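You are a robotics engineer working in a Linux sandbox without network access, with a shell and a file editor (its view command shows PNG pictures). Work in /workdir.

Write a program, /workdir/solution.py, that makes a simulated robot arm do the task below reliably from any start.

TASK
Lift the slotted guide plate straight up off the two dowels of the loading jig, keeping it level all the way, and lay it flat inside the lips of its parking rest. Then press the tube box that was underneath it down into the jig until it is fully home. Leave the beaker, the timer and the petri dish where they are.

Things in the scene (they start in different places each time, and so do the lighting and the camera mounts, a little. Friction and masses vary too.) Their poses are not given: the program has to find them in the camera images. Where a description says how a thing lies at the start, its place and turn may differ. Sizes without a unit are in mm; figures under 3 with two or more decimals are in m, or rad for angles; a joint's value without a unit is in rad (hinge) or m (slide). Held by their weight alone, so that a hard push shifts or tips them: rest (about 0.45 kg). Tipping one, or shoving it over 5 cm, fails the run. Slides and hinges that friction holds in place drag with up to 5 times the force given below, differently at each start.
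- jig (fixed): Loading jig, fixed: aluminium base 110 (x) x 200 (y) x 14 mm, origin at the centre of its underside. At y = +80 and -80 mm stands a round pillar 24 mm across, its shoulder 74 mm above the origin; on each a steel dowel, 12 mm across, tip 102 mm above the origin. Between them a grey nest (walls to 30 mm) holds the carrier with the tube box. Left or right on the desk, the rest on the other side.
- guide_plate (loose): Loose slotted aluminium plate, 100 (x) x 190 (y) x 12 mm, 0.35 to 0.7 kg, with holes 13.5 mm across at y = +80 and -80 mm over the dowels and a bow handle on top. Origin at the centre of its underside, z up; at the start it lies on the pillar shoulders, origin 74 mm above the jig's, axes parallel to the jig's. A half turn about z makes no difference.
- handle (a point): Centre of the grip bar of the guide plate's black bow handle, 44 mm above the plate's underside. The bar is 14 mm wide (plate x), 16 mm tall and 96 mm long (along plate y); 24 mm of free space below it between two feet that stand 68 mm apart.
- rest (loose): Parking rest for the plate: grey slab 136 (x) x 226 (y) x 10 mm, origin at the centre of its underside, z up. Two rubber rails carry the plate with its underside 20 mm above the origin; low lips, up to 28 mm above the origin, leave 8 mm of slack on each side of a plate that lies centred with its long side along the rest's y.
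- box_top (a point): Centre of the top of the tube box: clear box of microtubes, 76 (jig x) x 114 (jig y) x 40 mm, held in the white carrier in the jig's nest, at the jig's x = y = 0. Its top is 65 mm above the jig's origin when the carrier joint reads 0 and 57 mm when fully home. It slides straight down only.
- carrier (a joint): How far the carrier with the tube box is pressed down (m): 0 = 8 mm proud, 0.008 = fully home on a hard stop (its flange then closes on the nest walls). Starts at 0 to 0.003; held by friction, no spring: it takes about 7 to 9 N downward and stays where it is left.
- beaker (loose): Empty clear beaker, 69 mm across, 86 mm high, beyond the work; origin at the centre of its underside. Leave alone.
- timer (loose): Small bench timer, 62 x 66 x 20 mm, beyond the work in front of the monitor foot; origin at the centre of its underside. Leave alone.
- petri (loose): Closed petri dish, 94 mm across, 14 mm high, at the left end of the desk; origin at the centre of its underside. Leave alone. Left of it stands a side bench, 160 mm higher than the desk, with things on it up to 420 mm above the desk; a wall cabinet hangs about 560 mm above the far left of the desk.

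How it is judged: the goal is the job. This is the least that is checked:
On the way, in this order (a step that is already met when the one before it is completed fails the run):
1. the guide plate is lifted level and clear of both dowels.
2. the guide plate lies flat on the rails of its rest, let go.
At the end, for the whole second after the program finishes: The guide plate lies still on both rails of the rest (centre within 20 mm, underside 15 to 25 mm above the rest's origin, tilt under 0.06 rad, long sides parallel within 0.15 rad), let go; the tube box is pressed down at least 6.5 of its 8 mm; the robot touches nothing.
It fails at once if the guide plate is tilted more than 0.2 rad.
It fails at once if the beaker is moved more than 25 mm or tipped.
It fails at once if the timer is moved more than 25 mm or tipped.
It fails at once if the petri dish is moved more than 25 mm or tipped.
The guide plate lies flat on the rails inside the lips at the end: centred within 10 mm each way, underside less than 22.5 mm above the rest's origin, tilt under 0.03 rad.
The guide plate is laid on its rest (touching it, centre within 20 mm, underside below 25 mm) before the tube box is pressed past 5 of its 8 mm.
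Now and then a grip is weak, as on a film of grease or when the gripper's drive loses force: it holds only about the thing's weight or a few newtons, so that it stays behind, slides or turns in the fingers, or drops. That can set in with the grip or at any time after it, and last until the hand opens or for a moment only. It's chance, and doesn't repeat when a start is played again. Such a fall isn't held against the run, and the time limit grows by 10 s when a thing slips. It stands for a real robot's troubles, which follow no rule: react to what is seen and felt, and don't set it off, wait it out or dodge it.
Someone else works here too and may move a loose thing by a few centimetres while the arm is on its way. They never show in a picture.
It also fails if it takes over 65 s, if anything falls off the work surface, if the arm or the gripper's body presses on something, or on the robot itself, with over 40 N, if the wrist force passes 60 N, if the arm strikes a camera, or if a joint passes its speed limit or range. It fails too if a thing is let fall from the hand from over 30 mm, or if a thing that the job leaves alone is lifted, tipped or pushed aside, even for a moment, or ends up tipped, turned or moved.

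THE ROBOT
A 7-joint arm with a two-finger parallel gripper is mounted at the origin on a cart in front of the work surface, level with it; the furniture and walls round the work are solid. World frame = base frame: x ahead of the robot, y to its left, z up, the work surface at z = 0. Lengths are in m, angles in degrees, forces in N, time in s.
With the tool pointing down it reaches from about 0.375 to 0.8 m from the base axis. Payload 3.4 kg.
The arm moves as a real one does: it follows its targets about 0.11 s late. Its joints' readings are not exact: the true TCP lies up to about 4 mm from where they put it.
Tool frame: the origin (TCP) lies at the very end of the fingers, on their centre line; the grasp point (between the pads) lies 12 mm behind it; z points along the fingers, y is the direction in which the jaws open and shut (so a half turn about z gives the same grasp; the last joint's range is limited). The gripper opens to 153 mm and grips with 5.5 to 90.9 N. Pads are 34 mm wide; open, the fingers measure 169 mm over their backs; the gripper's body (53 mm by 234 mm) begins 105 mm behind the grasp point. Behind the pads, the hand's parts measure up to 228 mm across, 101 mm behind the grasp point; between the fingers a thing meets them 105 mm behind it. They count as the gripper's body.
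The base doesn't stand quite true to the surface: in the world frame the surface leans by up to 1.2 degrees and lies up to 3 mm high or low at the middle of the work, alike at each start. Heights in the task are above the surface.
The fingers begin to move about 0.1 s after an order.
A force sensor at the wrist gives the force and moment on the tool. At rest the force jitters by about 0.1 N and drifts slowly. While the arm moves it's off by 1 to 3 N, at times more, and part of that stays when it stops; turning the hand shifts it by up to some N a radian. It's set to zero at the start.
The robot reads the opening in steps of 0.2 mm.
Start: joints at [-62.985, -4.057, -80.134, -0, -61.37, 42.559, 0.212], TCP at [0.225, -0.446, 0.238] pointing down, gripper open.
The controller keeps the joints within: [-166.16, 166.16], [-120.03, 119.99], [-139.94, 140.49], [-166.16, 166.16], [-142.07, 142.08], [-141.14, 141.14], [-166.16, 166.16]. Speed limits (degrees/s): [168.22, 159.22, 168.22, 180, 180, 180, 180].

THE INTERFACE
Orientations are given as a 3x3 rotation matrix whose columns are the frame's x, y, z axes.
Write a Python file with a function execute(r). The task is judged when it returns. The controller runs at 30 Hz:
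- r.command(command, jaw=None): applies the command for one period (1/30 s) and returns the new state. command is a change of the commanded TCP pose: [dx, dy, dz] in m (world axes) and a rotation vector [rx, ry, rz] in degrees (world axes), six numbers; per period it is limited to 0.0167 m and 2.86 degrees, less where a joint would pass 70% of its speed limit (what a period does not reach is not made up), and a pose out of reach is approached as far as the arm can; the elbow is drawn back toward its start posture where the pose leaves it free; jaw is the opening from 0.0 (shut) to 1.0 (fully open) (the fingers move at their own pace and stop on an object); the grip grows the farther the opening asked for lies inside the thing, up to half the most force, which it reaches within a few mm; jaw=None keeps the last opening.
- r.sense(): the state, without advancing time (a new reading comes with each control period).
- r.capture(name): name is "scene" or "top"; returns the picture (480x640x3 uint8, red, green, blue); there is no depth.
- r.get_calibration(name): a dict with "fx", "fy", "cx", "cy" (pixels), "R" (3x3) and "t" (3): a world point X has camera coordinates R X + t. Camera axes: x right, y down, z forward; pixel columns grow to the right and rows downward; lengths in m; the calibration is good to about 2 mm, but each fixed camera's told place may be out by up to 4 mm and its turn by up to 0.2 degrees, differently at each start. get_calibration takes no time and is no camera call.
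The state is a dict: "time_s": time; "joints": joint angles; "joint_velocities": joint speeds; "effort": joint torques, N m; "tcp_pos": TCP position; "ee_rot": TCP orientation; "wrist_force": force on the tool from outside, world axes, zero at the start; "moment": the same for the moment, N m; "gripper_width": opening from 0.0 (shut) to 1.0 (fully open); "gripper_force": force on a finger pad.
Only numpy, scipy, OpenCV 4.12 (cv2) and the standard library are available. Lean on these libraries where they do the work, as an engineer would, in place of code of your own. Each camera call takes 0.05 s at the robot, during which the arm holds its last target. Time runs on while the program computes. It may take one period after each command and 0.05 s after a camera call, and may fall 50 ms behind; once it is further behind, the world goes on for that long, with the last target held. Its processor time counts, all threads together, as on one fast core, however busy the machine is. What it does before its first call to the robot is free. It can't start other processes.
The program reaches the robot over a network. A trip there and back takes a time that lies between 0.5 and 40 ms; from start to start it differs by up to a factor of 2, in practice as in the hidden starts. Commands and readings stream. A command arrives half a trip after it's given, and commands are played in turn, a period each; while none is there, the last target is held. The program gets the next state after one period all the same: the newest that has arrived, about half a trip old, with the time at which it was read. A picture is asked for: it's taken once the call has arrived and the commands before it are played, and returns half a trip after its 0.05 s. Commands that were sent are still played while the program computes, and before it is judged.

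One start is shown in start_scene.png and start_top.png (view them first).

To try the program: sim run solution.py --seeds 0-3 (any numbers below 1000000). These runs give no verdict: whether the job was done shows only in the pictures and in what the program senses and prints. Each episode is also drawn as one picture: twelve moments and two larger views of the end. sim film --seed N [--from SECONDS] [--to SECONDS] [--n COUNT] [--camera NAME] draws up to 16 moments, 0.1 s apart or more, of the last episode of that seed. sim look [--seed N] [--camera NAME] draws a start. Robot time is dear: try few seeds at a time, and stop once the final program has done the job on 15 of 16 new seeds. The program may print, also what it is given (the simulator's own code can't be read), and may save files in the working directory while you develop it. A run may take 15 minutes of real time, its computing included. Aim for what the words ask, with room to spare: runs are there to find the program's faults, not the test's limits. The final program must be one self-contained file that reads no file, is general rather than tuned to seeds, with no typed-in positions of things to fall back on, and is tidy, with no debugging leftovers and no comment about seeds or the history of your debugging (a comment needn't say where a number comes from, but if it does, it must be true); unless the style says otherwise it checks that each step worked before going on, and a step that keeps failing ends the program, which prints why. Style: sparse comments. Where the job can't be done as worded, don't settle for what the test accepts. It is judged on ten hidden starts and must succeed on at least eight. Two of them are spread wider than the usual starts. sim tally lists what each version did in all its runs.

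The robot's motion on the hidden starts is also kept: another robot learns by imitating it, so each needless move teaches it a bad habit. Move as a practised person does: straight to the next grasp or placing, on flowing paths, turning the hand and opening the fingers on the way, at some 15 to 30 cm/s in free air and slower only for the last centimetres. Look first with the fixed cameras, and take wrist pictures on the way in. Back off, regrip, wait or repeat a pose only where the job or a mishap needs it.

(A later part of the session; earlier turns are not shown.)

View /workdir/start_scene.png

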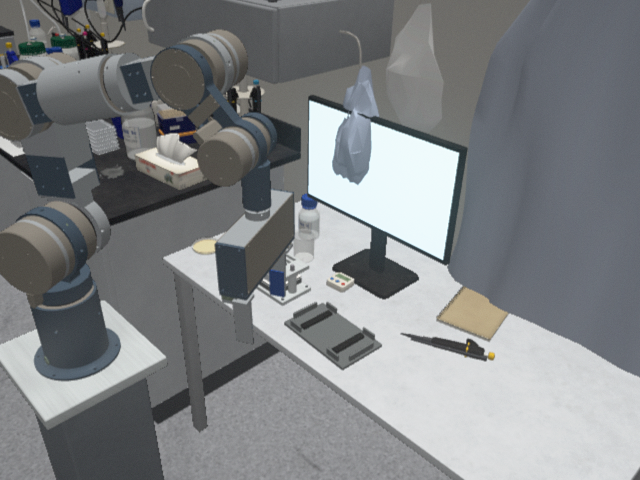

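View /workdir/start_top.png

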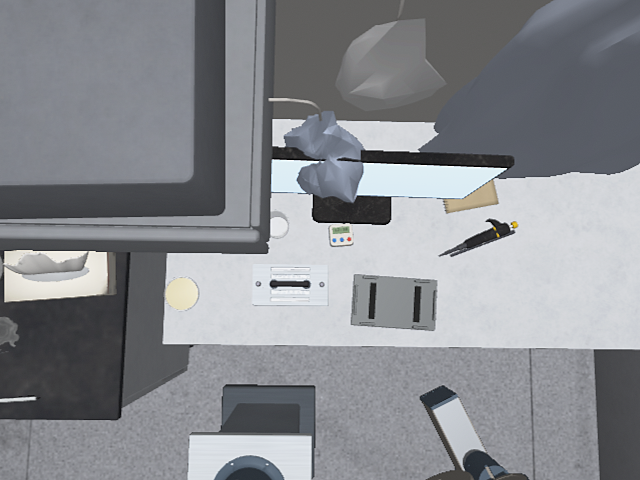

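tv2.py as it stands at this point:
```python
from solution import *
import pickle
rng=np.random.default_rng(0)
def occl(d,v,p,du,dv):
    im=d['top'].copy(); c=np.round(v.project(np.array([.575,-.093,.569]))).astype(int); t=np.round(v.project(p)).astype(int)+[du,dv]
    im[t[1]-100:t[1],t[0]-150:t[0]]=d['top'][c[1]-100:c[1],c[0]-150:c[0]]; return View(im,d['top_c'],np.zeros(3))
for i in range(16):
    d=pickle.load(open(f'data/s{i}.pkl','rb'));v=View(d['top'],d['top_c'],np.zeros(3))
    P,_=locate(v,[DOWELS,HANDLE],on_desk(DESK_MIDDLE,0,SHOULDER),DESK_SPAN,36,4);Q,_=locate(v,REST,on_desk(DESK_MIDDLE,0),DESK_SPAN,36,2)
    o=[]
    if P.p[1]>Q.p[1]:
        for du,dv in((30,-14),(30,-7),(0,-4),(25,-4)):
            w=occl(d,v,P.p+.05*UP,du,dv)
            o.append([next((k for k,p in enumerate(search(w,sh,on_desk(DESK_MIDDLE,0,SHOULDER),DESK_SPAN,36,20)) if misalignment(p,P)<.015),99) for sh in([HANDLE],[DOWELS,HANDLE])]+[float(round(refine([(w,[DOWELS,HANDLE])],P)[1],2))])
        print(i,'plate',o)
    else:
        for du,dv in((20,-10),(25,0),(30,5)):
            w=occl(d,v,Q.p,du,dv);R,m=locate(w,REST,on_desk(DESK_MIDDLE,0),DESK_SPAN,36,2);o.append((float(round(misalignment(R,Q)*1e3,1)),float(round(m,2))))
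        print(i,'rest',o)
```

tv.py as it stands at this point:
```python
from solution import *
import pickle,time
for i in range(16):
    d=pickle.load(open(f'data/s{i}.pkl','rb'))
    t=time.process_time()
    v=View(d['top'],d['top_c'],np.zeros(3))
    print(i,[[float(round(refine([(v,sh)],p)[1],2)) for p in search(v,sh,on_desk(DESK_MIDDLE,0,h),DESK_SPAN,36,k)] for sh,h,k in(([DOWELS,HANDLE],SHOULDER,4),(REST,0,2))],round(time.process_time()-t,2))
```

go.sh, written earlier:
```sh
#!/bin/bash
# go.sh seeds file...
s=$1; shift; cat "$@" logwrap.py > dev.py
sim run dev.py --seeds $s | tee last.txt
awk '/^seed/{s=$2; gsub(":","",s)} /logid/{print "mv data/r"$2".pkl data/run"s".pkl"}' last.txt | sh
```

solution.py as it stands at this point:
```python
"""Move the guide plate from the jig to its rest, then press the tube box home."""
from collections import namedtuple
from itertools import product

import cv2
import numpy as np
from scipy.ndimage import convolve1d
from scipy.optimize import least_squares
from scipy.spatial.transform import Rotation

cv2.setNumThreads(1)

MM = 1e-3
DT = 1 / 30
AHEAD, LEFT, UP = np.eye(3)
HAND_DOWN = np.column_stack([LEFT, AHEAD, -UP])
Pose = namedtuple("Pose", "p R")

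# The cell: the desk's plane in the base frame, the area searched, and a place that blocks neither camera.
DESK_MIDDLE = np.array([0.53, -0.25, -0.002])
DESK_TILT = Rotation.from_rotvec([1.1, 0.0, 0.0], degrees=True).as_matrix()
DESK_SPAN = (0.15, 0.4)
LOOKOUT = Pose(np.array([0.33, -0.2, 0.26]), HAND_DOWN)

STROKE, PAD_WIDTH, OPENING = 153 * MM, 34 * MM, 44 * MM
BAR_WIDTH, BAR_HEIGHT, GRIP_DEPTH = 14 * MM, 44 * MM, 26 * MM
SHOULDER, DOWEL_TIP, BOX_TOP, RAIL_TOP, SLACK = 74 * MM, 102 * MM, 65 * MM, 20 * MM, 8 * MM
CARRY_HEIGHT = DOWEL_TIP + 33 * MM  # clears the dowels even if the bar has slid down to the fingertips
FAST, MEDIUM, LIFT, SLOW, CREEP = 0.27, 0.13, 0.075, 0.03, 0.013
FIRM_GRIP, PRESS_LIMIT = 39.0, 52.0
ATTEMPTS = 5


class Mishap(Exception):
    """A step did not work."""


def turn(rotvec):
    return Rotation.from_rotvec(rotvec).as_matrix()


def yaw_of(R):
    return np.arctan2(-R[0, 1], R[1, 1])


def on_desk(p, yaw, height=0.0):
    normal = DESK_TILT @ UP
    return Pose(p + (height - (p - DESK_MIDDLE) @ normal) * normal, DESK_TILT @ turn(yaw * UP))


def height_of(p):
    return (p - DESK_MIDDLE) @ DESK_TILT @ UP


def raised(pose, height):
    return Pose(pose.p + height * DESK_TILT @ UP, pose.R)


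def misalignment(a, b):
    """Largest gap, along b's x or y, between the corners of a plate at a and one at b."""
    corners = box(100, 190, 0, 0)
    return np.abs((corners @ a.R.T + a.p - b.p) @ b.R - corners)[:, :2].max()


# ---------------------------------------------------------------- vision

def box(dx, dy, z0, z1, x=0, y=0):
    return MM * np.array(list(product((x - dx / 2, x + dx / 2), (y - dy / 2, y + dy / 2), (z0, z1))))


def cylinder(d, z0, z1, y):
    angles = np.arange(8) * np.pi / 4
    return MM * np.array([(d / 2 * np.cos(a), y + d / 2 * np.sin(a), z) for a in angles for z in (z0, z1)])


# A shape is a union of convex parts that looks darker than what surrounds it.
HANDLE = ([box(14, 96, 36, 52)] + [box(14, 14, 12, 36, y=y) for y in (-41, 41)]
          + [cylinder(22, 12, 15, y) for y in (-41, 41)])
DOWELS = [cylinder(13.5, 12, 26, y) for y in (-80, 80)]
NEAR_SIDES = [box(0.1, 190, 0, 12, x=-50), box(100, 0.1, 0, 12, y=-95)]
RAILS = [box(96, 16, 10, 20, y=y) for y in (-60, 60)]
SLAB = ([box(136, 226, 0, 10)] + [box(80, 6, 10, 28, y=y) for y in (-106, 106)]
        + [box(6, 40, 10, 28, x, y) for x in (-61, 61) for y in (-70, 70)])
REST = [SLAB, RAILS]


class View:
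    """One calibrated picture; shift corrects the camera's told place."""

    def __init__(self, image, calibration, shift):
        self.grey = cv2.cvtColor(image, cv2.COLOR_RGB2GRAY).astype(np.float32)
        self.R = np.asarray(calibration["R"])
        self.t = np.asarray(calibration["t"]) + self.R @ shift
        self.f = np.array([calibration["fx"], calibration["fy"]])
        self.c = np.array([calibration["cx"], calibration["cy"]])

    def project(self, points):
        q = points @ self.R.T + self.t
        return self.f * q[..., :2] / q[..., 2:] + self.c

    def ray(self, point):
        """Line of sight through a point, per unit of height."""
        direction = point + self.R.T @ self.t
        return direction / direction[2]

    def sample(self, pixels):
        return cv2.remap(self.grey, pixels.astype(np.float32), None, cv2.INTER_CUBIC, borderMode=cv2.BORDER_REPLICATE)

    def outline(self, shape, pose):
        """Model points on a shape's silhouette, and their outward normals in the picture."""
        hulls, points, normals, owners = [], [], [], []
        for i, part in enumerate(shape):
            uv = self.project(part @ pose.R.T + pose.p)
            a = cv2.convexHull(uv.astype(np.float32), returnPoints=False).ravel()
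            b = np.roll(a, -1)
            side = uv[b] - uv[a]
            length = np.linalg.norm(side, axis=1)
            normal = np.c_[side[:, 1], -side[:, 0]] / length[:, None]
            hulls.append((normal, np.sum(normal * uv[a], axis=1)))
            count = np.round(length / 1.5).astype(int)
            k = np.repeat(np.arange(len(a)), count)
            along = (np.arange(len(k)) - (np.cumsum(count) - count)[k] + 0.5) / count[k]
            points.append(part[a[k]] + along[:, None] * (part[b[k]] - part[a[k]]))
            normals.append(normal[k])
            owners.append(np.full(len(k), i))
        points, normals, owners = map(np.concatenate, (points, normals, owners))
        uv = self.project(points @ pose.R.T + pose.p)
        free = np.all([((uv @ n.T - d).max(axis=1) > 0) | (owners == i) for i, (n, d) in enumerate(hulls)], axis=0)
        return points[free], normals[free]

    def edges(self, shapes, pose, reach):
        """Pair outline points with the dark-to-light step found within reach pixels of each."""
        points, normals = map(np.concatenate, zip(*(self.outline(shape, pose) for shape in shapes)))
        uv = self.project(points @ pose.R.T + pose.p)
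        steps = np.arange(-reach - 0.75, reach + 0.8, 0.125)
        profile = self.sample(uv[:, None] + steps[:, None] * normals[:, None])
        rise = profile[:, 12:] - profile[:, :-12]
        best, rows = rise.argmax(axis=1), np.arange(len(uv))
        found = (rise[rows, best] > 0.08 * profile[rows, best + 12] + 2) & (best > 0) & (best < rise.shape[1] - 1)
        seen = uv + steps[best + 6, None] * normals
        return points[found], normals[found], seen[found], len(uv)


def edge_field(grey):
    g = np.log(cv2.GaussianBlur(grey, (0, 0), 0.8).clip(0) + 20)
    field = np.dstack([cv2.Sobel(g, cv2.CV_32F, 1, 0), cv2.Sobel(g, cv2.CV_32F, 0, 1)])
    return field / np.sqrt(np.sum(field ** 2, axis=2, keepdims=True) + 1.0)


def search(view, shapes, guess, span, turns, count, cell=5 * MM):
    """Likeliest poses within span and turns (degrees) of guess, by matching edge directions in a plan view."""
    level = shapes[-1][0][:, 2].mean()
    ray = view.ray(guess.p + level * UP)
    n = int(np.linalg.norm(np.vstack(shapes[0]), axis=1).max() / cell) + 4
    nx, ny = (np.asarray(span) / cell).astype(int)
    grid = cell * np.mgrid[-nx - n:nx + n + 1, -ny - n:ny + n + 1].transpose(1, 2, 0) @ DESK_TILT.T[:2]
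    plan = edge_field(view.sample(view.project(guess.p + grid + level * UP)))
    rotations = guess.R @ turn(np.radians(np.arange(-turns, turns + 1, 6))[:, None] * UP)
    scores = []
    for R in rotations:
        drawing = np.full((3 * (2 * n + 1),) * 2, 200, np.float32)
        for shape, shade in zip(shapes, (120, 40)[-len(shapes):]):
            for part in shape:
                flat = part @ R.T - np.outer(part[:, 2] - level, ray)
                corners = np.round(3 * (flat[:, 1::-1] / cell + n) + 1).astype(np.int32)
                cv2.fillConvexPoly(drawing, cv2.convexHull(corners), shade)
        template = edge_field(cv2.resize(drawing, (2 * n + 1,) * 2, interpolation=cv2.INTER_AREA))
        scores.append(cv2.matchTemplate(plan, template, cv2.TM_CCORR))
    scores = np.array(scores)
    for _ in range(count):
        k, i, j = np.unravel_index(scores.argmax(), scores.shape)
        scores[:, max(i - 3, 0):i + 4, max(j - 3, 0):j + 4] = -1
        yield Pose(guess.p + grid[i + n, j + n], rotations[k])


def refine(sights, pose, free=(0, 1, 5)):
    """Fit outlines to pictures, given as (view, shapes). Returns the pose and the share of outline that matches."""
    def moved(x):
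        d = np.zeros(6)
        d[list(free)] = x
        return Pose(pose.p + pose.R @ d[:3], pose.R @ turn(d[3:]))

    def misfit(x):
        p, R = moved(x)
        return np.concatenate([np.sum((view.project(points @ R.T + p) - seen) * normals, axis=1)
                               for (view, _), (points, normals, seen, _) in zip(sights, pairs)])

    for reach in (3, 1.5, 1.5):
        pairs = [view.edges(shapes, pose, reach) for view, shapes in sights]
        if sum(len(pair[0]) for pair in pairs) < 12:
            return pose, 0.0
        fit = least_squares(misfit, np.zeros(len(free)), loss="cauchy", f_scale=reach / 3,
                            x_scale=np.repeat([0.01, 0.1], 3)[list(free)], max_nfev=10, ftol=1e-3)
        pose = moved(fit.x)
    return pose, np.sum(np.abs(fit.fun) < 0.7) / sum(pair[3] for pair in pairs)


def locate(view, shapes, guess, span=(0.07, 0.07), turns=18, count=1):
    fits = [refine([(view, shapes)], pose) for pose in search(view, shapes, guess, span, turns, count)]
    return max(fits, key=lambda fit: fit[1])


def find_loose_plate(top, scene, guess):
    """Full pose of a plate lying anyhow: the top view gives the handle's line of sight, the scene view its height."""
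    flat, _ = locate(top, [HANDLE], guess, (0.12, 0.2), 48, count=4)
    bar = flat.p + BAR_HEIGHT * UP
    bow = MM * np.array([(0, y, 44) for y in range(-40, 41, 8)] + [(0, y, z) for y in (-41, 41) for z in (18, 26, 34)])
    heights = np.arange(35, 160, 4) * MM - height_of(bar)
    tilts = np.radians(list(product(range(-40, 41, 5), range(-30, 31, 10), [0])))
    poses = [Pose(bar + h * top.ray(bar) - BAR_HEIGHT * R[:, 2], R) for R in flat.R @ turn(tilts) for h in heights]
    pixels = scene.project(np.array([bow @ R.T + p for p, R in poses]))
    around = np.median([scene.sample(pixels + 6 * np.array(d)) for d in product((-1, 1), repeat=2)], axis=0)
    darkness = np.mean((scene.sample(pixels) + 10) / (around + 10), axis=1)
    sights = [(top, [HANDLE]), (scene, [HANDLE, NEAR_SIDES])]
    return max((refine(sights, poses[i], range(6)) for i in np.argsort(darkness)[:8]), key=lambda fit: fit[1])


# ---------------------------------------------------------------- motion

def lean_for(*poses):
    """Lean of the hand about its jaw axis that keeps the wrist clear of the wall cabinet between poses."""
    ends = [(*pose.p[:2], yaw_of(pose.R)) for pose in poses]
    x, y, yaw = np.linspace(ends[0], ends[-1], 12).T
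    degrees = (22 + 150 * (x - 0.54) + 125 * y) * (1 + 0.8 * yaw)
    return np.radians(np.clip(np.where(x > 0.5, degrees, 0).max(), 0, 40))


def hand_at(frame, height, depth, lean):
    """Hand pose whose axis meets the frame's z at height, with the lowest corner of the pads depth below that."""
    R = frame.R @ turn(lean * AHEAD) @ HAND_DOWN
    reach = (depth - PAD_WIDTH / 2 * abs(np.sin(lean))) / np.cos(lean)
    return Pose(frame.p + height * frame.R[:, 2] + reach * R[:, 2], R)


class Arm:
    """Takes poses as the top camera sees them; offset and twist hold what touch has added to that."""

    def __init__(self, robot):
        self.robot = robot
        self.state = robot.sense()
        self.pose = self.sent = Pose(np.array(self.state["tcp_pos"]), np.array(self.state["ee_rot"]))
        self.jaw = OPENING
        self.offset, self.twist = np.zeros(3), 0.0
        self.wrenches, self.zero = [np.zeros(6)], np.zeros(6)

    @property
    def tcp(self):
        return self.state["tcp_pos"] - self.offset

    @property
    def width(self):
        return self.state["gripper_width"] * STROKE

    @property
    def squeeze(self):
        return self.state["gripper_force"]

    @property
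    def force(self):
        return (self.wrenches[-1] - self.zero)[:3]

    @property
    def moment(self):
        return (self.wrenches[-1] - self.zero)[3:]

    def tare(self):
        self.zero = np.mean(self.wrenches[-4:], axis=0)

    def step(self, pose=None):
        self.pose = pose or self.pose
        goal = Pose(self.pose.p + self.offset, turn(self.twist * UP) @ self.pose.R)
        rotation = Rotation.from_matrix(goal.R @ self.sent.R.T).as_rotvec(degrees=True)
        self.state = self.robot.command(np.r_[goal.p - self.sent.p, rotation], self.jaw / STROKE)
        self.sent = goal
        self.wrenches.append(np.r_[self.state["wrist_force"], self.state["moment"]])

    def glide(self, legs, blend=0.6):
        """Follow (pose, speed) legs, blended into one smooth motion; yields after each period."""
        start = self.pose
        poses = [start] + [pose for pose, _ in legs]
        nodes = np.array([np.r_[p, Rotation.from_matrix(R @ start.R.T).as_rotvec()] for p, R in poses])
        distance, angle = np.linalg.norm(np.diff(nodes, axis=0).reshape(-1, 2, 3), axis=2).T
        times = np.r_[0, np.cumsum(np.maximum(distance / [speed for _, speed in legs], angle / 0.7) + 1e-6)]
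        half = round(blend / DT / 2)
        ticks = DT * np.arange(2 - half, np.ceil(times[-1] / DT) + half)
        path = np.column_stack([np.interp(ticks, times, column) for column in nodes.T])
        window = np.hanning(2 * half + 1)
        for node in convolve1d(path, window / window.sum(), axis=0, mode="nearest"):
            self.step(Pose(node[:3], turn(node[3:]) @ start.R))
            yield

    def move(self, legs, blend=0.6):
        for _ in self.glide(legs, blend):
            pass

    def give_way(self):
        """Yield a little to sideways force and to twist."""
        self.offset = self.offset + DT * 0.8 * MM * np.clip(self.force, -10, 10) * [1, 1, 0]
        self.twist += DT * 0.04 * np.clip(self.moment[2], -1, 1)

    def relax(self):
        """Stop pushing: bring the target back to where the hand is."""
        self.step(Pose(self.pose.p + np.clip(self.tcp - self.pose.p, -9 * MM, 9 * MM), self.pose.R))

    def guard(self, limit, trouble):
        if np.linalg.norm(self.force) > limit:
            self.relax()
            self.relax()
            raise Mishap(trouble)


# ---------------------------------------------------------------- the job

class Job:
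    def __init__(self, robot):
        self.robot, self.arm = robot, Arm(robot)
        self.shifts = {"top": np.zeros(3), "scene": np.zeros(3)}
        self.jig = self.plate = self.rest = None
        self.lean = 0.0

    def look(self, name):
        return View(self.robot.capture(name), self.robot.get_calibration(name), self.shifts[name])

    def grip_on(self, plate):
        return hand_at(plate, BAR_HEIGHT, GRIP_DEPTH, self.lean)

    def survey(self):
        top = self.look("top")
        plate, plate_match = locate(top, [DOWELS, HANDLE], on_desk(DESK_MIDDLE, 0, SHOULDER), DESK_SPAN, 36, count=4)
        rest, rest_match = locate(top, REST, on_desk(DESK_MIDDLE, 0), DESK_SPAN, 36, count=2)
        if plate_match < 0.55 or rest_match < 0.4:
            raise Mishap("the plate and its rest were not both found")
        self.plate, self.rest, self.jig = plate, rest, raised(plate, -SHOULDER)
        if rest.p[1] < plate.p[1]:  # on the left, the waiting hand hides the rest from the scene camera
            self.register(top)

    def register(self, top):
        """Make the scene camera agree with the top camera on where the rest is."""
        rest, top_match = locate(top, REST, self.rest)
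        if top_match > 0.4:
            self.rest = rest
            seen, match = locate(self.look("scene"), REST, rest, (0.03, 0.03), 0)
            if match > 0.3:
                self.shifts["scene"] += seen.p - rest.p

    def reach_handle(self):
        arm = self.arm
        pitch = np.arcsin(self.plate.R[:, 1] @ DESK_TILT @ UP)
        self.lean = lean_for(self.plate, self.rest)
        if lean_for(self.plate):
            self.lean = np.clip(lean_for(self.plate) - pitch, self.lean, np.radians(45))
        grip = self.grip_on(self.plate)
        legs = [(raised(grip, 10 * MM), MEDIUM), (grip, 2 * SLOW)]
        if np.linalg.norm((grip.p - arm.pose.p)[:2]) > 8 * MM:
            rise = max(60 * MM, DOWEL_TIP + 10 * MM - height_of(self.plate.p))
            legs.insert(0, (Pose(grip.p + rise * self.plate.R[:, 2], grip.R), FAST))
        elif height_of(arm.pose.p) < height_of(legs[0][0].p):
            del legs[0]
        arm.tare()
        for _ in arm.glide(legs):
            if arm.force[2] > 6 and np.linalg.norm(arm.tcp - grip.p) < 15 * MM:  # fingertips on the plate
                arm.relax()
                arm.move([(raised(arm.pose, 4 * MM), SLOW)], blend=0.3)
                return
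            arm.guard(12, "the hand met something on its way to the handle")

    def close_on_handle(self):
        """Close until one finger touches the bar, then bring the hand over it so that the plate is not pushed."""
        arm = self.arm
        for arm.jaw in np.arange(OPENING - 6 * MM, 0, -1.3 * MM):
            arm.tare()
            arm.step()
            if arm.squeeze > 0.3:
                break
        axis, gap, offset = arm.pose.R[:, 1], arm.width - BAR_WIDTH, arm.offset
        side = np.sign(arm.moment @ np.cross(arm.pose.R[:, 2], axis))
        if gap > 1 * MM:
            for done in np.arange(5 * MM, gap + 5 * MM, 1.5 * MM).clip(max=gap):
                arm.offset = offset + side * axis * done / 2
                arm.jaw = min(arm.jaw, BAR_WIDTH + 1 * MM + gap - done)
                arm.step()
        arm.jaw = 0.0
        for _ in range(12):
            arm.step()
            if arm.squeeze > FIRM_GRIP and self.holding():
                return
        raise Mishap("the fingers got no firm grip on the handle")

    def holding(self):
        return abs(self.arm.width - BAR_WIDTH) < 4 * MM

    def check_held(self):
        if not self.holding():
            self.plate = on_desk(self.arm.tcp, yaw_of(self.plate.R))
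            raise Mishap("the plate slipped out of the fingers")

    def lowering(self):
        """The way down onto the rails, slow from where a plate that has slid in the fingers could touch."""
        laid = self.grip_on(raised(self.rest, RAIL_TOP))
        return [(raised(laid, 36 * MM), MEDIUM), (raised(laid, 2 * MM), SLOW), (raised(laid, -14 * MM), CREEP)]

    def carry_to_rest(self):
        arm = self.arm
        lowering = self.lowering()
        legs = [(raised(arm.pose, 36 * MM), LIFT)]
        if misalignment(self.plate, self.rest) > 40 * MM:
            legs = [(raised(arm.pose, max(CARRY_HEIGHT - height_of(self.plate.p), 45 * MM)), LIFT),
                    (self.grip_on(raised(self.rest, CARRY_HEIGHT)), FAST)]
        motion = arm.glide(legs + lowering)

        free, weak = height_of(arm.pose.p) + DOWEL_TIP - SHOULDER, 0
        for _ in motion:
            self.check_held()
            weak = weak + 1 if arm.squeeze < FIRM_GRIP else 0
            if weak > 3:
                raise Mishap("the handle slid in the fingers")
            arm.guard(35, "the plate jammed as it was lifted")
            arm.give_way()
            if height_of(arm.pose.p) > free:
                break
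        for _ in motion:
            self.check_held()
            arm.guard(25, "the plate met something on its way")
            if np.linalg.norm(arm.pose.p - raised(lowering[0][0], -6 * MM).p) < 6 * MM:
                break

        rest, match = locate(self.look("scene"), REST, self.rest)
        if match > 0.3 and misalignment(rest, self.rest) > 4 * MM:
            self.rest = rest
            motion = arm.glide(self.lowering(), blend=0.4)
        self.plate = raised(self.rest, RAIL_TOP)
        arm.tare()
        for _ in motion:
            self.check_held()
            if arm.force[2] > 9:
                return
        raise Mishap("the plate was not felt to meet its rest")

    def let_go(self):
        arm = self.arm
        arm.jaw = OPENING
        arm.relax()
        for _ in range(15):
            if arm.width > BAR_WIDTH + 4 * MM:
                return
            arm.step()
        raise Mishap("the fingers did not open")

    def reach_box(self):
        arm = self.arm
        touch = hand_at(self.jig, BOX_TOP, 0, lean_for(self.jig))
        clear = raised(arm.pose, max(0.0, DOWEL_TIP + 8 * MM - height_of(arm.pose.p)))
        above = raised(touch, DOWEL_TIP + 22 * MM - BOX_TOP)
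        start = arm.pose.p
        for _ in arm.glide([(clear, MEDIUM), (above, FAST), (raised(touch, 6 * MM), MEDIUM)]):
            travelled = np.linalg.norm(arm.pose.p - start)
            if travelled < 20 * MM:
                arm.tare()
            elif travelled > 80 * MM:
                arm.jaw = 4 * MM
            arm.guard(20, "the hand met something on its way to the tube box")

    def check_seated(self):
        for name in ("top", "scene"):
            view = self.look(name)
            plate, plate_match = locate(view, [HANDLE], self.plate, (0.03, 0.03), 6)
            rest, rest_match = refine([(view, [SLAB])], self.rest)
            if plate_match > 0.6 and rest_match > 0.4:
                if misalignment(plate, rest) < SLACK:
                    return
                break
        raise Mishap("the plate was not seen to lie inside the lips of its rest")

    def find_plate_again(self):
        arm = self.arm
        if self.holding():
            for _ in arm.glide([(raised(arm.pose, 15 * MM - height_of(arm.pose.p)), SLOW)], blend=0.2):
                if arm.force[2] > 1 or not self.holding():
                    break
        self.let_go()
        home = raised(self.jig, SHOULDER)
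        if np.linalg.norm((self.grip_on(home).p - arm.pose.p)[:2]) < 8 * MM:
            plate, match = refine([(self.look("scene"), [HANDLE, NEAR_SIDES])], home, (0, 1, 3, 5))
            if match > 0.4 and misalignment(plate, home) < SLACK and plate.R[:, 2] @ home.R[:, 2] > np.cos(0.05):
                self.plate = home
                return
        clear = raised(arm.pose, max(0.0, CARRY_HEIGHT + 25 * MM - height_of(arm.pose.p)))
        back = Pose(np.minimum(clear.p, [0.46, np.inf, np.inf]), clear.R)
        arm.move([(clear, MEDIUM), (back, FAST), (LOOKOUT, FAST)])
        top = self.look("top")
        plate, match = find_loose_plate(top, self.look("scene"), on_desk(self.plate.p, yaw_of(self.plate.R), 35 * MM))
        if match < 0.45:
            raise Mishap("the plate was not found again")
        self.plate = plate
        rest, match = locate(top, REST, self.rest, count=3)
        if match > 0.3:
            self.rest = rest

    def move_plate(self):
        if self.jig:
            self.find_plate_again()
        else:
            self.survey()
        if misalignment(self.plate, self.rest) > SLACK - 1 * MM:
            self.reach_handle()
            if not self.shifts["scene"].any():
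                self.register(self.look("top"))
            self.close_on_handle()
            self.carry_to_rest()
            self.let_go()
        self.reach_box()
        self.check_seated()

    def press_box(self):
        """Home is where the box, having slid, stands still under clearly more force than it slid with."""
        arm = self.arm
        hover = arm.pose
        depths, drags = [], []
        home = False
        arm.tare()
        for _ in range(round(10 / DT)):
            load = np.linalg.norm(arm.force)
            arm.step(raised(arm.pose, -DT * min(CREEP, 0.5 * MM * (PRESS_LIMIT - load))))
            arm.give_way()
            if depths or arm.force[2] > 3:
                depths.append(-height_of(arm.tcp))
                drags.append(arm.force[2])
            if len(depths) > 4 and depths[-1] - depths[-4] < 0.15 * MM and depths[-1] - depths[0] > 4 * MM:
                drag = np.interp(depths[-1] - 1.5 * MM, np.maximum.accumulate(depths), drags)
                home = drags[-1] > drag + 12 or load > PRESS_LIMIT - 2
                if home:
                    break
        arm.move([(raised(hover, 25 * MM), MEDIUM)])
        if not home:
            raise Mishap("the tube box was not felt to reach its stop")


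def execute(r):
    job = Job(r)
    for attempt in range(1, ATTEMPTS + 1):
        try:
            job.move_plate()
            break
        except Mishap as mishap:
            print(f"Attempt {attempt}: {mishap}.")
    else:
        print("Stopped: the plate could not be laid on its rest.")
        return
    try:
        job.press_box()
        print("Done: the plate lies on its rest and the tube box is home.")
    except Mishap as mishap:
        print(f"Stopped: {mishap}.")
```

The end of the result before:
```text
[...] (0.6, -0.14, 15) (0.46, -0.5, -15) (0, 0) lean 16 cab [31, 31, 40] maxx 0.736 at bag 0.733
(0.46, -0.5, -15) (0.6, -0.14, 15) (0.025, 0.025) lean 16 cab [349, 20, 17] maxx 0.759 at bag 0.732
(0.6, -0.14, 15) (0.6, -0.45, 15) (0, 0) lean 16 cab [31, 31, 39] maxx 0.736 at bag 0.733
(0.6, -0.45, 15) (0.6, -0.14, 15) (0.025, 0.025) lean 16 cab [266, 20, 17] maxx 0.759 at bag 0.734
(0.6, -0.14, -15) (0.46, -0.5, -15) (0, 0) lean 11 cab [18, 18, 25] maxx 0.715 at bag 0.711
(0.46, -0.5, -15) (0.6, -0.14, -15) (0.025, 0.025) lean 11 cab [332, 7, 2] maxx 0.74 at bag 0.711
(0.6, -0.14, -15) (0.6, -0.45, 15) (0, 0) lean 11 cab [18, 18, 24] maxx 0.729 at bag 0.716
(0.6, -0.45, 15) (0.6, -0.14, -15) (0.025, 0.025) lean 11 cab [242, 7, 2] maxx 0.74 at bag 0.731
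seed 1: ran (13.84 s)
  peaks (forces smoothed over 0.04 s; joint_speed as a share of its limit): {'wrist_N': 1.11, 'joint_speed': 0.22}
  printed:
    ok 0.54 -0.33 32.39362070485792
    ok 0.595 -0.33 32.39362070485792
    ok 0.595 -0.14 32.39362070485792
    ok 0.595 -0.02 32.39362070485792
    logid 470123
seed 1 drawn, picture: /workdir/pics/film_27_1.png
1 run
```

```bash
cd /workdir; cat > e3.py <<'E'
exec(open('ed.py').read())
rep("(1 + 0.8 * yaw)","(1 + 0.8 * yaw.clip(0))")
rep("        scores.append(cv2.matchTemplate(plan, template, cv2.TM_CCORR))\n","""        sides, ends = (cv2.matchTemplate(plan @ axis, template @ axis, cv2.TM_CCORR) / np.sum((template @ axis) ** 2)
                       for axis in R.T[:2, :2].astype(np.float32))
        scores.append(sides.clip(0) * ends.clip(0))
""")
open('solution.py','w').write(s)
E
python3 e3.py; python3 tv2.py; python3 tv.py
```

```text
0 plate [[0, 0, 0.98], [3, 2, 0.96], [3, 3, 0.86], [4, 3, 0.86]]
1 rest [(0.1, 0.78), (0.5, 0.63), (0.2, 0.59)]
2 rest [(0.3, 0.81), (21.6, 0.26), (0.6, 0.6)]
3 rest [(0.7, 0.77), (0.9, 0.65), (0.9, 0.54)]
4 plate [[1, 1, 0.99], [5, 5, 0.96], [3, 2, 0.83], [4, 3, 0.83]]
5 rest [(0.7, 0.71), (0.9, 0.62), (0.6, 0.53)]
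6 plate [[0, 0, 0.95], [2, 3, 0.95], [1, 2, 0.93], [6, 5, 0.93]]
7 plate [[0, 1, 0.96], [0, 1, 0.96], [3, 2, 0.96], [5, 3, 0.96]]
8 plate [[1, 2, 0.97], [3, 3, 0.99], [3, 3, 0.99], [4, 5, 0.87]]
9 rest [(1.0, 0.71), (0.9, 0.59), (0.9, 0.49)]
10 plate [[2, 2, 0.97], [5, 5, 0.97], [3, 3, 0.87], [6, 5, 0.87]]
11 plate [[1, 1, 0.99], [3, 3, 0.95], [3, 2, 0.76], [4, 3, 0.76]]
12 rest [(0.4, 0.76), (0.5, 0.67), (0.3, 0.56)]
13 rest [(0.3, 0.76), (0.4, 0.64), (0.5, 0.57)]
14 rest [(0.2, 0.82), (1.9, 0.52), (0.5, 0.6)]
15 plate [[0, 1, 1.0], [3, 3, 0.96], [3, 3, 0.83], [6, 5, 0.83]]
0 [[0.99, 0.17, 0.29, 0.32], [0.99, 0.39]] 0.13
1 [[0.98, 0.4, 0.25, 0.44], [1.0, 1.0]] 0.13
2 [[0.99, 0.4, 0.25, 0.41], [0.98, 0.54]] 0.13
3 [[0.95, 0.17, 0.2, 0.38], [0.99, 0.89]] 0.13
4 [[0.2, 0.99, 0.22, 0.41], [0.95, 0.88]] 0.13
5 [[0.4, 0.96, 0.27, 0.38], [0.94, 0.52]] 0.13
6 [[0.96, 0.36, 0.29, 0.18], [0.95, 0.93]] 0.13
7 [[0.97, 0.23, 0.41, 0.4], [0.93, 0.47]] 0.13
8 [[0.4, 0.17, 0.99, 0.18], [0.92, 0.64]] 0.13
9 [[0.15, 0.95, 0.2, 0.39], [0.89, 0.49]] 0.12
10 [[0.46, 0.24, 0.97, 0.38], [0.95, 0.49]] 0.14
11 [[0.41, 0.99, 0.3, 0.41], [1.0, 1.0]] 0.14
12 [[0.37, 0.97, 0.21, 0.31], [1.0, 0.52]] 0.14
13 [[0.34, 0.98, 0.21, 0.13], [0.92, 0.52]] 0.13
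14 [[0.41, 1.0, 0.24, 0.31], [0.95, 0.54]] 0.12
15 [[0.37, 1.0, 0.21, 0.33], [0.84, 0.74]] 0.14
```

```bash
cd /workdir; cat > e4.py <<'E'
exec(open('ed.py').read())
between("def locate","def find_loose",'''def locate(view, shapes, guess, span=(0.07, 0.07), turns=18, count=2):
    fits = []
    for pose in search(view, shapes, guess, span, turns, count):
        fits.append(refine([(view, shapes)], pose))
        if fits[-1][1] > 0.85:
            break
    return max(fits, key=lambda fit: fit[1])


''')
rep("in (3, 1.5, 1.5)","in (3, 2.5, 1.5, 1.5)")
rep("48, count=4","48, count=12");rep("36, count=4","36, count=12");rep("36, count=2","36, count=6")
rep("plate_match < 0.55","plate_match < 0.6")
open('solution.py','w').write(s)
E
python3 e4.py; sed -i 's/36,4)/36,12)/;s/36,2)/36,6)/g' tv2.py; python3 tv2.py | grep rest; ./go.sh 4-9 solution.py trace.py | grep -v -E "fit.* 0\.[0-2][0-9]?$|drawn"
```

```text
1 rest [(0.1, 0.78), (0.5, 0.63), (0.2, 0.59)]
2 rest [(0.4, 0.81), (30.8, 0.43), (0.6, 0.6)]
3 rest [(0.6, 0.77), (0.9, 0.66), (0.9, 0.55)]
5 rest [(0.7, 0.72), (0.9, 0.62), (0.6, 0.53)]
9 rest [(1.0, 0.72), (1.0, 0.6), (0.9, 0.5)]
12 rest [(0.4, 0.76), (0.5, 0.68), (0.3, 0.57)]
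13 rest [(0.3, 0.76), (0.4, 0.65), (0.5, 0.58)]
14 rest [(0.2, 0.82), (0.3, 0.63), (0.5, 0.6)]
seed 4: ran (14.63 s, 0.07 s of it while the program computed)
  peaks (forces smoothed over 0.04 s; joint_speed as a share of its limit): {'wrist_N': 41.21, 'joint_speed': 0.31}
  printed:
       fit top plate (644.1,-568.2,h74.0,r[-0.  0. 20.]) 0.38
       fit top plate (483.7,-118.1,h74.0,r[ -0.    0.  -10.8]) 0.99
       fit top rest (492.3,-432.3,h0.0,r[ 0.   0.  -8.4]) 0.94
       fit top rest (492.3,-432.3,h0.0,r[-0.   0.  -8.4]) 0.95
       fit scn rest (493.3,-435.9,h0.0,r[-0.   0.  -8.1]) 0.75
       fit scn rest (468.7,-432.2,h0.0,r[ 0.   0.  -8.3]) 0.39
    reach_handle t=2.9 Fmax=2 off=[0. 0. 0.] tw=0.00 lean 0
    close_on_handle t=3.8 Fmax=7 off=[ 2.3 -0.4 -0. ] tw=0.00 
       fit scn rest (493.3,-431.2,h0.0,r[-0.  0. -8.]) 0.52
       fit scn rest (486.0,-483.3,h0.0,r[ 0.   0.  -8.1]) 0.33
    carry_to_rest t=8.1 Fmax=15 off=[ 2.4 -0.5 -0. ] tw=-0.04 DZ 0.492 -0.432 0.3
    reach_box t=11.0 Fmax=2 off=[ 2.4 -0.5 -0. ] tw=-0.04 
       fit top plate (489.7,-430.5,h20.0,r[-0.   0.  -8.3]) 0.98
       fit top rest (492.3,-432.4,h0.0,r[ 0.   0.  -8.4]) 0.92
    press_box t=13.3 Fmax=44 off=[ 1.  -0.3 -0. ] tw=0.01 
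    Done: the plate lies on its rest and the tube box is home.
    logid 240834
seed 5: ran (15.07 s, 0.11 s of it while the program computed)
  peaks (forces smoothed over 0.04 s; joint_speed as a share of its limit): {'wrist_N': 33.51, 'joint_speed': 0.25}
  printed:
       fit top plate (528.4,-477.6,h74.0,r[-0.   0.  -5.5]) 0.96
       fit top rest (498.1,-60.0,h0.0,r[ -0.    0.  -11.7]) 0.93
    reach_handle t=2.4 Fmax=2 off=[0. 0. 0.] tw=0.00 lean 4
       fit top rest (498.1,-60.0,h0.0,r[ -0.    0.  -11.7]) 0.94
       fit scn rest (495.6,-57.6,h0.0,r[ -0.    0.  -11.4]) 0.72
       fit scn rest (470.6,-52.5,h0.0,r[ -0.    0.  -11.1]) 0.38
    close_on_handle t=3.4 Fmax=5 off=[ 1.7 -0.2 -0. ] tw=0.00 
       fit scn rest (498.6,-59.8,h-0.0,r[ -0.    0.  -11.5]) 0.57
    carry_to_rest t=8.1 Fmax=15 off=[ 1.8 -0.6 -0. ] tw=-0.06 DZ 0.498 -0.060 -0.4
    reach_box t=11.4 Fmax=2 off=[ 1.8 -0.6 -0. ] tw=-0.06 
       fit top plate (501.0,-62.3,h20.0,r[ -0.    0.  -11.6]) 1.0
       fit top rest (498.1,-60.1,h0.0,r[ -0.   -0.  -11.7]) 0.92
    press_box t=13.8 Fmax=35 off=[ 1.2  0.8 -0. ] tw=-0.05 
    Done: the plate lies on its rest and the tube box is home.
    logid 419480
seed 6: ran (14.39 s, 0.09 s of it while the program computed)
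  peaks (forces smoothed over 0.04 s; joint_speed as a share of its limit): {'wrist_N': 41.9, 'joint_speed': 0.29}
  printed:
       fit top plate (458.2,-88.1,h74.0,r[ 0.  -0.  -3.1]) 0.95
       fit top rest (514.1,-377.1,h0.0,r[-0.   0.  -4.1]) 0.95
       fit top rest (514.1,-377.1,h-0.0,r[-0.   0.  -4.1]) 0.94
       fit scn rest (521.1,-365.4,h-0.0,r[-0.   0.  -4.1]) 0.9
    reach_handle t=2.9 Fmax=2 off=[0. 0. 0.] tw=0.00 lean 0
    close_on_handle t=3.7 Fmax=1 off=[0. 0. 0.] tw=0.00 
       fit scn rest (514.8,-376.6,h-0.0,r[-0.   0.  -4.1]) 0.61
    carry_to_rest t=8.0 Fmax=15 off=[0.4 0.  0. ] tw=-0.09 DZ 0.514 -0.377 0.6
    reach_box t=10.7 Fmax=2 off=[0.4 0.  0. ] tw=-0.09 
       fit top plate (514.2,-375.9,h20.0,r[-0.   0.  -3.7]) 0.98
       fit top rest (514.2,-377.1,h-0.0,r[-0.   0.  -4.1]) 0.93
    press_box t=13.1 Fmax=44 off=[-0.9  0.2  0. ] tw=-0.04 
    Done: the plate lies on its rest and the tube box is home.
    logid 899161
seed 7: ran (16.24 s, 0.07 s of it while the program computed)
  peaks (forces smoothed over 0.04 s; joint_speed as a share of its limit): {'wrist_N': 44.32, 'joint_speed': 0.28}
  printed:
       fit top plate (552.3,-6.2,h74.0,r[-0.  -0.   0.2]) 0.97
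       fit top rest (473.3,-492.8,h-0.0,r[-0. -0.  5.]) 0.94
       fit top rest (473.3,-492.8,h-0.0,r[ 0. -0.  5.]) 0.93
       fit scn rest (476.0,-490.5,h-0.0,r[0. 0. 5.]) 0.72
       fit scn rest (489.3,-489.3,h-0.0,r[-0.  -0.   4.9]) 0.46
    reach_handle t=3.3 Fmax=2 off=[0. 0. 0.] tw=0.00 lean 23
    close_on_handle t=4.2 Fmax=6 off=[1.8 0.  0. ] tw=0.00 
       fit scn rest (474.1,-492.2,h-0.0,r[-0.   0.   4.9]) 0.54
       fit scn rest (428.4,-495.2,h-0.0,r[-0.   0.   0.3]) 0.36
    carry_to_rest t=9.0 Fmax=7 off=[ 2.  -0.1  0. ] tw=-0.24 DZ 0.473 -0.493 3.0
    reach_box t=12.4 Fmax=2 off=[ 2.  -0.1  0. ] tw=-0.24 
       fit top plate (472.9,-492.7,h20.0,r[-0.  -0.   5.1]) 0.97
       fit top rest (473.4,-492.8,h-0.0,r[-0. -0.  5.]) 0.9
    press_box t=14.9 Fmax=45 off=[ 1.  -1.4  0. ] tw=0.02 
    Done: the plate lies on its rest and the tube box is home.
    logid 226074
seed 8: ran (15.24 s, 0.08 s of it while the program computed)
  peaks (forces smoothed over 0.04 s; joint_speed as a share of its limit): {'wrist_N': 41.25, 'joint_speed': 0.25}; upsets: ['rest was moved 16 mm at 5.8 s']
  printed:
       fit top plate (645.1,-572.0,h74.0,r[-0.  -0.  19.4]) 0.41
       fit top plate (487.8,-140.3,h74.0,r[0.  0.  7.3]) 0.96
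       fit top rest (475.6,-511.5,h-0.0,r[-0.   0.  -3.1]) 0.91
       fit top rest (475.6,-511.5,h-0.0,r[-0.   0.  -3.1]) 0.91
       fit scn rest (482.1,-510.4,h-0.0,r[-0.   0.  -3.1]) 0.76
       fit scn rest (494.7,-511.1,h-0.0,r[-0.   0.  -3.1]) 0.43
    reach_handle t=2.8 Fmax=2 off=[0. 0. 0.] tw=0.00 lean 0
    close_on_handle t=3.7 Fmax=6 off=[1.  0.1 0. ] tw=0.00 
       fit scn rest (485.4,-498.1,h-0.0,r[-0.   0.  -3.2]) 0.45
       fit scn rest (428.5,-496.7,h-0.0,r[-0.   0.  -0.1]) 0.4
    carry_to_rest t=8.5 Fmax=15 off=[ 1.2 -0.1  0. ] tw=-0.13 DZ 0.485 -0.498 0.6
    reach_box t=11.5 Fmax=2 off=[ 1.2 -0.1  0. ] tw=-0.13 
       fit top plate (484.5,-498.3,h20.0,r[-0.   0.  -2.9]) 1.0
       fit top rest (484.7,-498.2,h-0.0,r[-0.   0.  -3.2]) 0.81
    press_box t=13.9 Fmax=43 off=[-0.2  0.2  0. ] tw=-0.08 
    Done: the plate lies on its rest and the tube box is home.
    logid 347683
seed 9: ran (14.96 s, 0.06 s of it while the program computed)
  peaks (forces smoothed over 0.04 s; joint_speed as a share of its limit): {'wrist_N': 36.47, 'joint_speed': 0.22}; upsets: ['rest was moved 22 mm at 5.5 s']
  printed:
       fit top plate (649.9,-573.4,h74.0,r[-0.   0.  19.6]) 0.34
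       fit top plate (540.2,-371.7,h74.0,r[-0.   0.   6.9]) 0.96
       fit top rest (493.5,-38.9,h0.0,r[-0.   0.  10.5]) 0.89
    reach_handle t=2.5 Fmax=2 off=[0. 0. 0.] tw=0.00 lean 4
       fit top rest (493.4,-38.9,h-0.0,r[-0.   0.  10.5]) 0.89
       fit scn rest (491.6,-30.1,h-0.0,r[-0.   0.  10.6]) 0.77
       fit scn rest (507.9,-27.0,h-0.0,r[-0.   0.  10.6]) 0.46
    close_on_handle t=3.5 Fmax=5 off=[-2.4 -0.3 -0. ] tw=0.00 
       fit scn rest (474.7,-49.6,h0.0,r[-0.   0.  10.5]) 0.65
       fit scn rest (452.3,-54.0,h0.0,r[-0.   0.  11.2]) 0.45
    carry_to_rest t=8.4 Fmax=8 off=[-1.9 -0.5 -0. ] tw=-0.07 DZ 0.475 -0.050 -0.6
    reach_box t=11.3 Fmax=2 off=[-1.9 -0.5 -0. ] tw=-0.07 
       fit top plate (476.8,-51.0,h20.0,r[-0.   0.  10.8]) 0.98
       fit top rest (474.5,-49.7,h-0.0,r[-0.  -0.  10.4]) 0.83
    press_box t=13.7 Fmax=39 off=[-2.7  0.8 -0. ] tw=-0.04 
    Done: the plate lies on its rest and the tube box is home.
    logid 841749
6 run
```

```bash
cd /workdir; cat > e5.py <<'E'
exec(open('ed.py').read())
rep('''    def sample(self''','''    def blank(self, part, pose):
        """Ignore what a convex part covers."""
        corners = np.round(self.project(part @ pose.R.T + pose.p)).astype(np.int32)
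        cv2.fillConvexPoly(self.grey, cv2.convexHull(corners), np.nan)

    def sample(self''')
rep("seen[found], len(uv)","seen[found], np.isfinite(profile).all(axis=1).sum()")
rep("    return field / np.sqrt(np.sum(field ** 2, axis=2, keepdims=True) + 1.0)","    return np.nan_to_num(field / np.sqrt(np.sum(field ** 2, axis=2, keepdims=True) + 1.0))")
rep("cv2.GaussianBlur(grey, (0, 0), 0.8)","cv2.GaussianBlur(grey, (3, 3), 0.8)")
rep('''        rest, match = locate(self.look("scene"), REST, self.rest)
        if match > 0.3 and''','''        scene = self.look("scene")
        scene.blank(PLATE, raised(self.rest, RAIL_TOP + 36 * MM))
        rest, match = locate(scene, REST, self.rest)
        if match > 0.4 and''')
rep("# A shape is","PLATE = box(100, 190, 0, 12)\n\n# A shape is")
rep('''    corners = box(100, 190, 0, 0)
    return np.abs((corners @ a.R.T + a.p - b.p) @ b.R - corners)''','''    return np.abs((PLATE @ a.R.T + a.p - b.p) @ b.R - PLATE)''')
open('solution.py','w').write(s)
E
python3 e5.py; cat > tv3.py <<'E'
from solution import *
import pickle,time
rng=np.random.default_rng(0)
for i in(0,3,4,5,6,7,8,9,14):
    d=pickle.load(open(f'data/run{i}.pkl','rb'));V=lambda k:View(d['I'][k][2],d['c'][d['I'][k][0]],np.zeros(3))
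    Q,_=locate(V(0),REST,on_desk(DESK_MIDDLE,0),DESK_SPAN,36,6)
    v=V(-2);v.blank(PLATE,raised(Q,.056));t=time.process_time();R,m=locate(v,REST,Q);t=time.process_time()-t
    print(i,round(t,3),[(np.round((f[0].p-Q.p)[:2]*1e3).tolist(),float(round(f[1],2))) for f in(refine([(v,REST)],p) for p in search(v,REST,Q,(.07,.07),18,4))],
      max(misalignment(locate(v,REST,Pose(Q.p+Q.R@np.r_[rng.uniform(-.03,.03,2),0],Q.R@turn(UP*rng.uniform(-.2,.2))))[0],R) for _ in range(15)).round(4))
E
python3 tv3.py
cat > inject.py <<'E'

_ch=Job.check_held
def _drop(self):
    a=self.arm
    if not hasattr(self,'dropped'):
        e=(self.rest.p-self.jig.p)[:2]; fr=(a.tcp-self.jig.p)[:2]@e/(e@e)
        if fr>FRAC and height_of(a.tcp)>HMIN and height_of(a.tcp)<HMAX:
            self.dropped=0; a.jaw=0.020; print('DROP at',round(fr,2),a.state['time_s'])
    else:
        self.dropped+=1
        if self.dropped==4: a.jaw=0
    if a.width<.012: _ch(self)
Job.check_held=_drop
E
F='fit.*(top|scn) (rest|plate).* 0\.[0-3][0-9]?$|drawn|logid'
echo "FRAC,HMIN,HMAX=.55,0,1" > par.py; ./go.sh 5 solution.py par.py inject.py trace.py | grep -v -E "$F"
echo "FRAC,HMIN,HMAX=-1,.125,1" > par.py; ./go.sh 6 solution.py par.py inject.py trace.py | grep -v -E "$F"; ls -t pics | head -2
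```

```text
0 0.039 [([2.0, 4.0], 0.89), ([7.0, -48.0], 0.45), ([2.0, 4.0], 0.9), ([22.0, 16.0], 0.31)] 0.0001
3 0.06 [([-12.0, 27.0], 0.84), ([-20.0, -27.0], 0.33), ([-12.0, 27.0], 0.82), ([-41.0, -23.0], 0.22)] 0.0003
4 0.056 [([2.0, -3.0], 0.85), ([-5.0, -55.0], 0.42), ([-65.0, -50.0], 0.3), ([-25.0, 1.0], 0.33)] 0.0001
5 0.035 [([-2.0, 3.0], 0.86), ([-13.0, -51.0], 0.32), ([-17.0, 6.0], 0.41), ([-32.0, -46.0], 0.23)] 0.0001
6 0.035 [([8.0, 12.0], 0.94), ([4.0, -40.0], 0.45), ([-4.0, 18.0], 0.28), ([-10.0, -39.0], 0.26)] 0.0002
7 0.054 [([3.0, 3.0], 0.85), ([8.0, -47.0], 0.38), ([-42.0, -0.0], 0.47), ([-16.0, 3.0], 0.26)] 0.0001
8 0.034 [([16.0, 15.0], 0.85), ([13.0, -37.0], 0.47), ([-41.0, 17.0], 0.43), ([-41.0, -34.0], 0.35)] 0.0001
9 0.058 [([-20.0, -2.0], 0.83), ([-20.0, -2.0], 0.85), ([-10.0, -54.0], 0.41), ([-50.0, -7.0], 0.41)] 0.0002
14 0.042 [([7.0, 7.0], 0.87), ([12.0, -46.0], 0.44), ([7.0, 7.0], 0.88), ([-24.0, 4.0], 0.32)] 0.0002
seed 5: ran (22.17 s, 0.32 s of it while the program computed)
  peaks (forces smoothed over 0.04 s; joint_speed as a share of its limit): {'wrist_N': 33.7, 'joint_speed': 0.29}
  printed:
       fit top plate (528.4,-477.6,h74.0,r[-0.   0.  -5.5]) 0.96
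       fit top rest (498.1,-60.0,h0.0,r[ -0.    0.  -11.7]) 0.93
    reach_handle t=2.4 Fmax=2 off=[0. 0. 0.] tw=0.00 lean 4
       fit top rest (498.1,-60.0,h0.0,r[ -0.    0.  -11.7]) 0.94
       fit scn rest (495.6,-57.6,h0.0,r[ -0.    0.  -11.4]) 0.72
    close_on_handle t=3.3 Fmax=5 off=[ 1.7 -0.2 -0. ] tw=0.00 
    DROP at 0.57 5.4
    carry_to_rest t=5.7 Fmax=9 off=[ 1.8 -0.6 -0. ] tw=-0.06 DZ 0.498 -0.060 115.1
    Attempt 1: the plate slipped out of the fingers.
       fit top plate (493.7,-216.1,h35.0,r[ -0.   -0.  -11.4]) 0.87
       loose (495.7,-212.8,h19.0,r[ 11.7  -2.2 -10.8]) 0.87
       fit top rest (497.9,-60.2,h-0.0,r[ -0.    0.  -11.8]) 0.81
       fit top rest (478.7,-56.2,h0.0,r[ -0.    0.  -11.6]) 0.44
       fit top rest (516.5,-64.3,h0.0,r[ -0.    0.  -12.4]) 0.42
    find_plate_again t=7.4 Fmax=4 off=[ 1.8 -0.6 -0. ] tw=-0.06 
    reach_handle t=9.9 Fmax=2 off=[ 1.8 -0.6 -0. ] tw=-0.06 lean 0
    close_on_handle t=10.7 Fmax=7 off=[ 0.1 -0.3 -0. ] tw=-0.06 
       fit scn rest (498.7,-59.3,h0.0,r[ -0.    0.  -11.3]) 0.85
    carry_to_rest t=15.2 Fmax=14 off=[ 0.4 -0.7 -0. ] tw=-0.10 DZ 0.498 -0.060 -0.5
    reach_box t=18.5 Fmax=2 off=[ 0.4 -0.7 -0. ] tw=-0.10 
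       fit top plate (499.3,-61.6,h20.0,r[ -0.    0.  -11.7]) 1.0
       fit top rest (498.2,-60.4,h0.0,r[ -0.    0.  -11.7]) 0.93
    press_box t=20.9 Fmax=35 off=[ 0.   1.1 -0. ] tw=-0.08 
    Done: the plate lies on its rest and the tube box is home.
1 run
seed 6: ran (20.14 s, 0.26 s of it while the program computed)
  peaks (forces smoothed over 0.04 s; joint_speed as a share of its limit): {'wrist_N': 42.08, 'joint_speed': 0.29}
  printed:
       fit top plate (458.2,-88.1,h74.0,r[ 0.  -0.  -3.1]) 0.95
       fit top rest (514.1,-377.1,h0.0,r[-0.   0.  -4.1]) 0.95
       fit top rest (514.1,-377.1,h-0.0,r[-0.   0.  -4.1]) 0.94
       fit scn rest (521.0,-365.4,h0.0,r[-0.   0.  -4.1]) 0.92
    reach_handle t=2.9 Fmax=2 off=[0. 0. 0.] tw=0.00 lean 0
    close_on_handle t=3.7 Fmax=1 off=[0. 0. 0.] tw=0.00 
    DROP at 0.01 4.5333
    carry_to_rest t=4.9 Fmax=7 off=[0.4 0.  0. ] tw=-0.09 DZ 0.514 -0.377 118.0
    Attempt 1: the plate slipped out of the fingers.
       fit top plate (457.7,-84.6,h35.0,r[ 0.   0.  -2.9]) 0.88
       loose (458.8,-86.4,h73.3,r[ 0.  -0.9 -3.1]) 0.83
       fit top rest (514.1,-377.1,h0.0,r[-0.   0.  -4.1]) 0.95
    find_plate_again t=6.4 Fmax=4 off=[0.4 0.  0. ] tw=-0.09 
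    reach_handle t=8.6 Fmax=2 off=[0.4 0.  0. ] tw=-0.09 lean 0
    close_on_handle t=9.4 Fmax=1 off=[0.4 0.  0. ] tw=-0.09 
       fit scn rest (514.9,-376.7,h0.0,r[-0.   0.  -4.2]) 0.95
    carry_to_rest t=13.7 Fmax=8 off=[ 0.4 -0.   0. ] tw=-0.16 DZ 0.514 -0.377 -0.0
    reach_box t=16.5 Fmax=2 off=[ 0.4 -0.   0. ] tw=-0.16 
       fit top plate (514.1,-377.7,h20.0,r[-0.   0.  -3.7]) 1.0
       fit top rest (514.1,-377.1,h0.0,r[-0.   0.  -4.1]) 0.91
    press_box t=18.8 Fmax=44 off=[-1.1  0.1  0. ] tw=-0.12 
    Done: the plate lies on its rest and the tube box is home.
1 run
film_35_6.png
film_34_5.png
```

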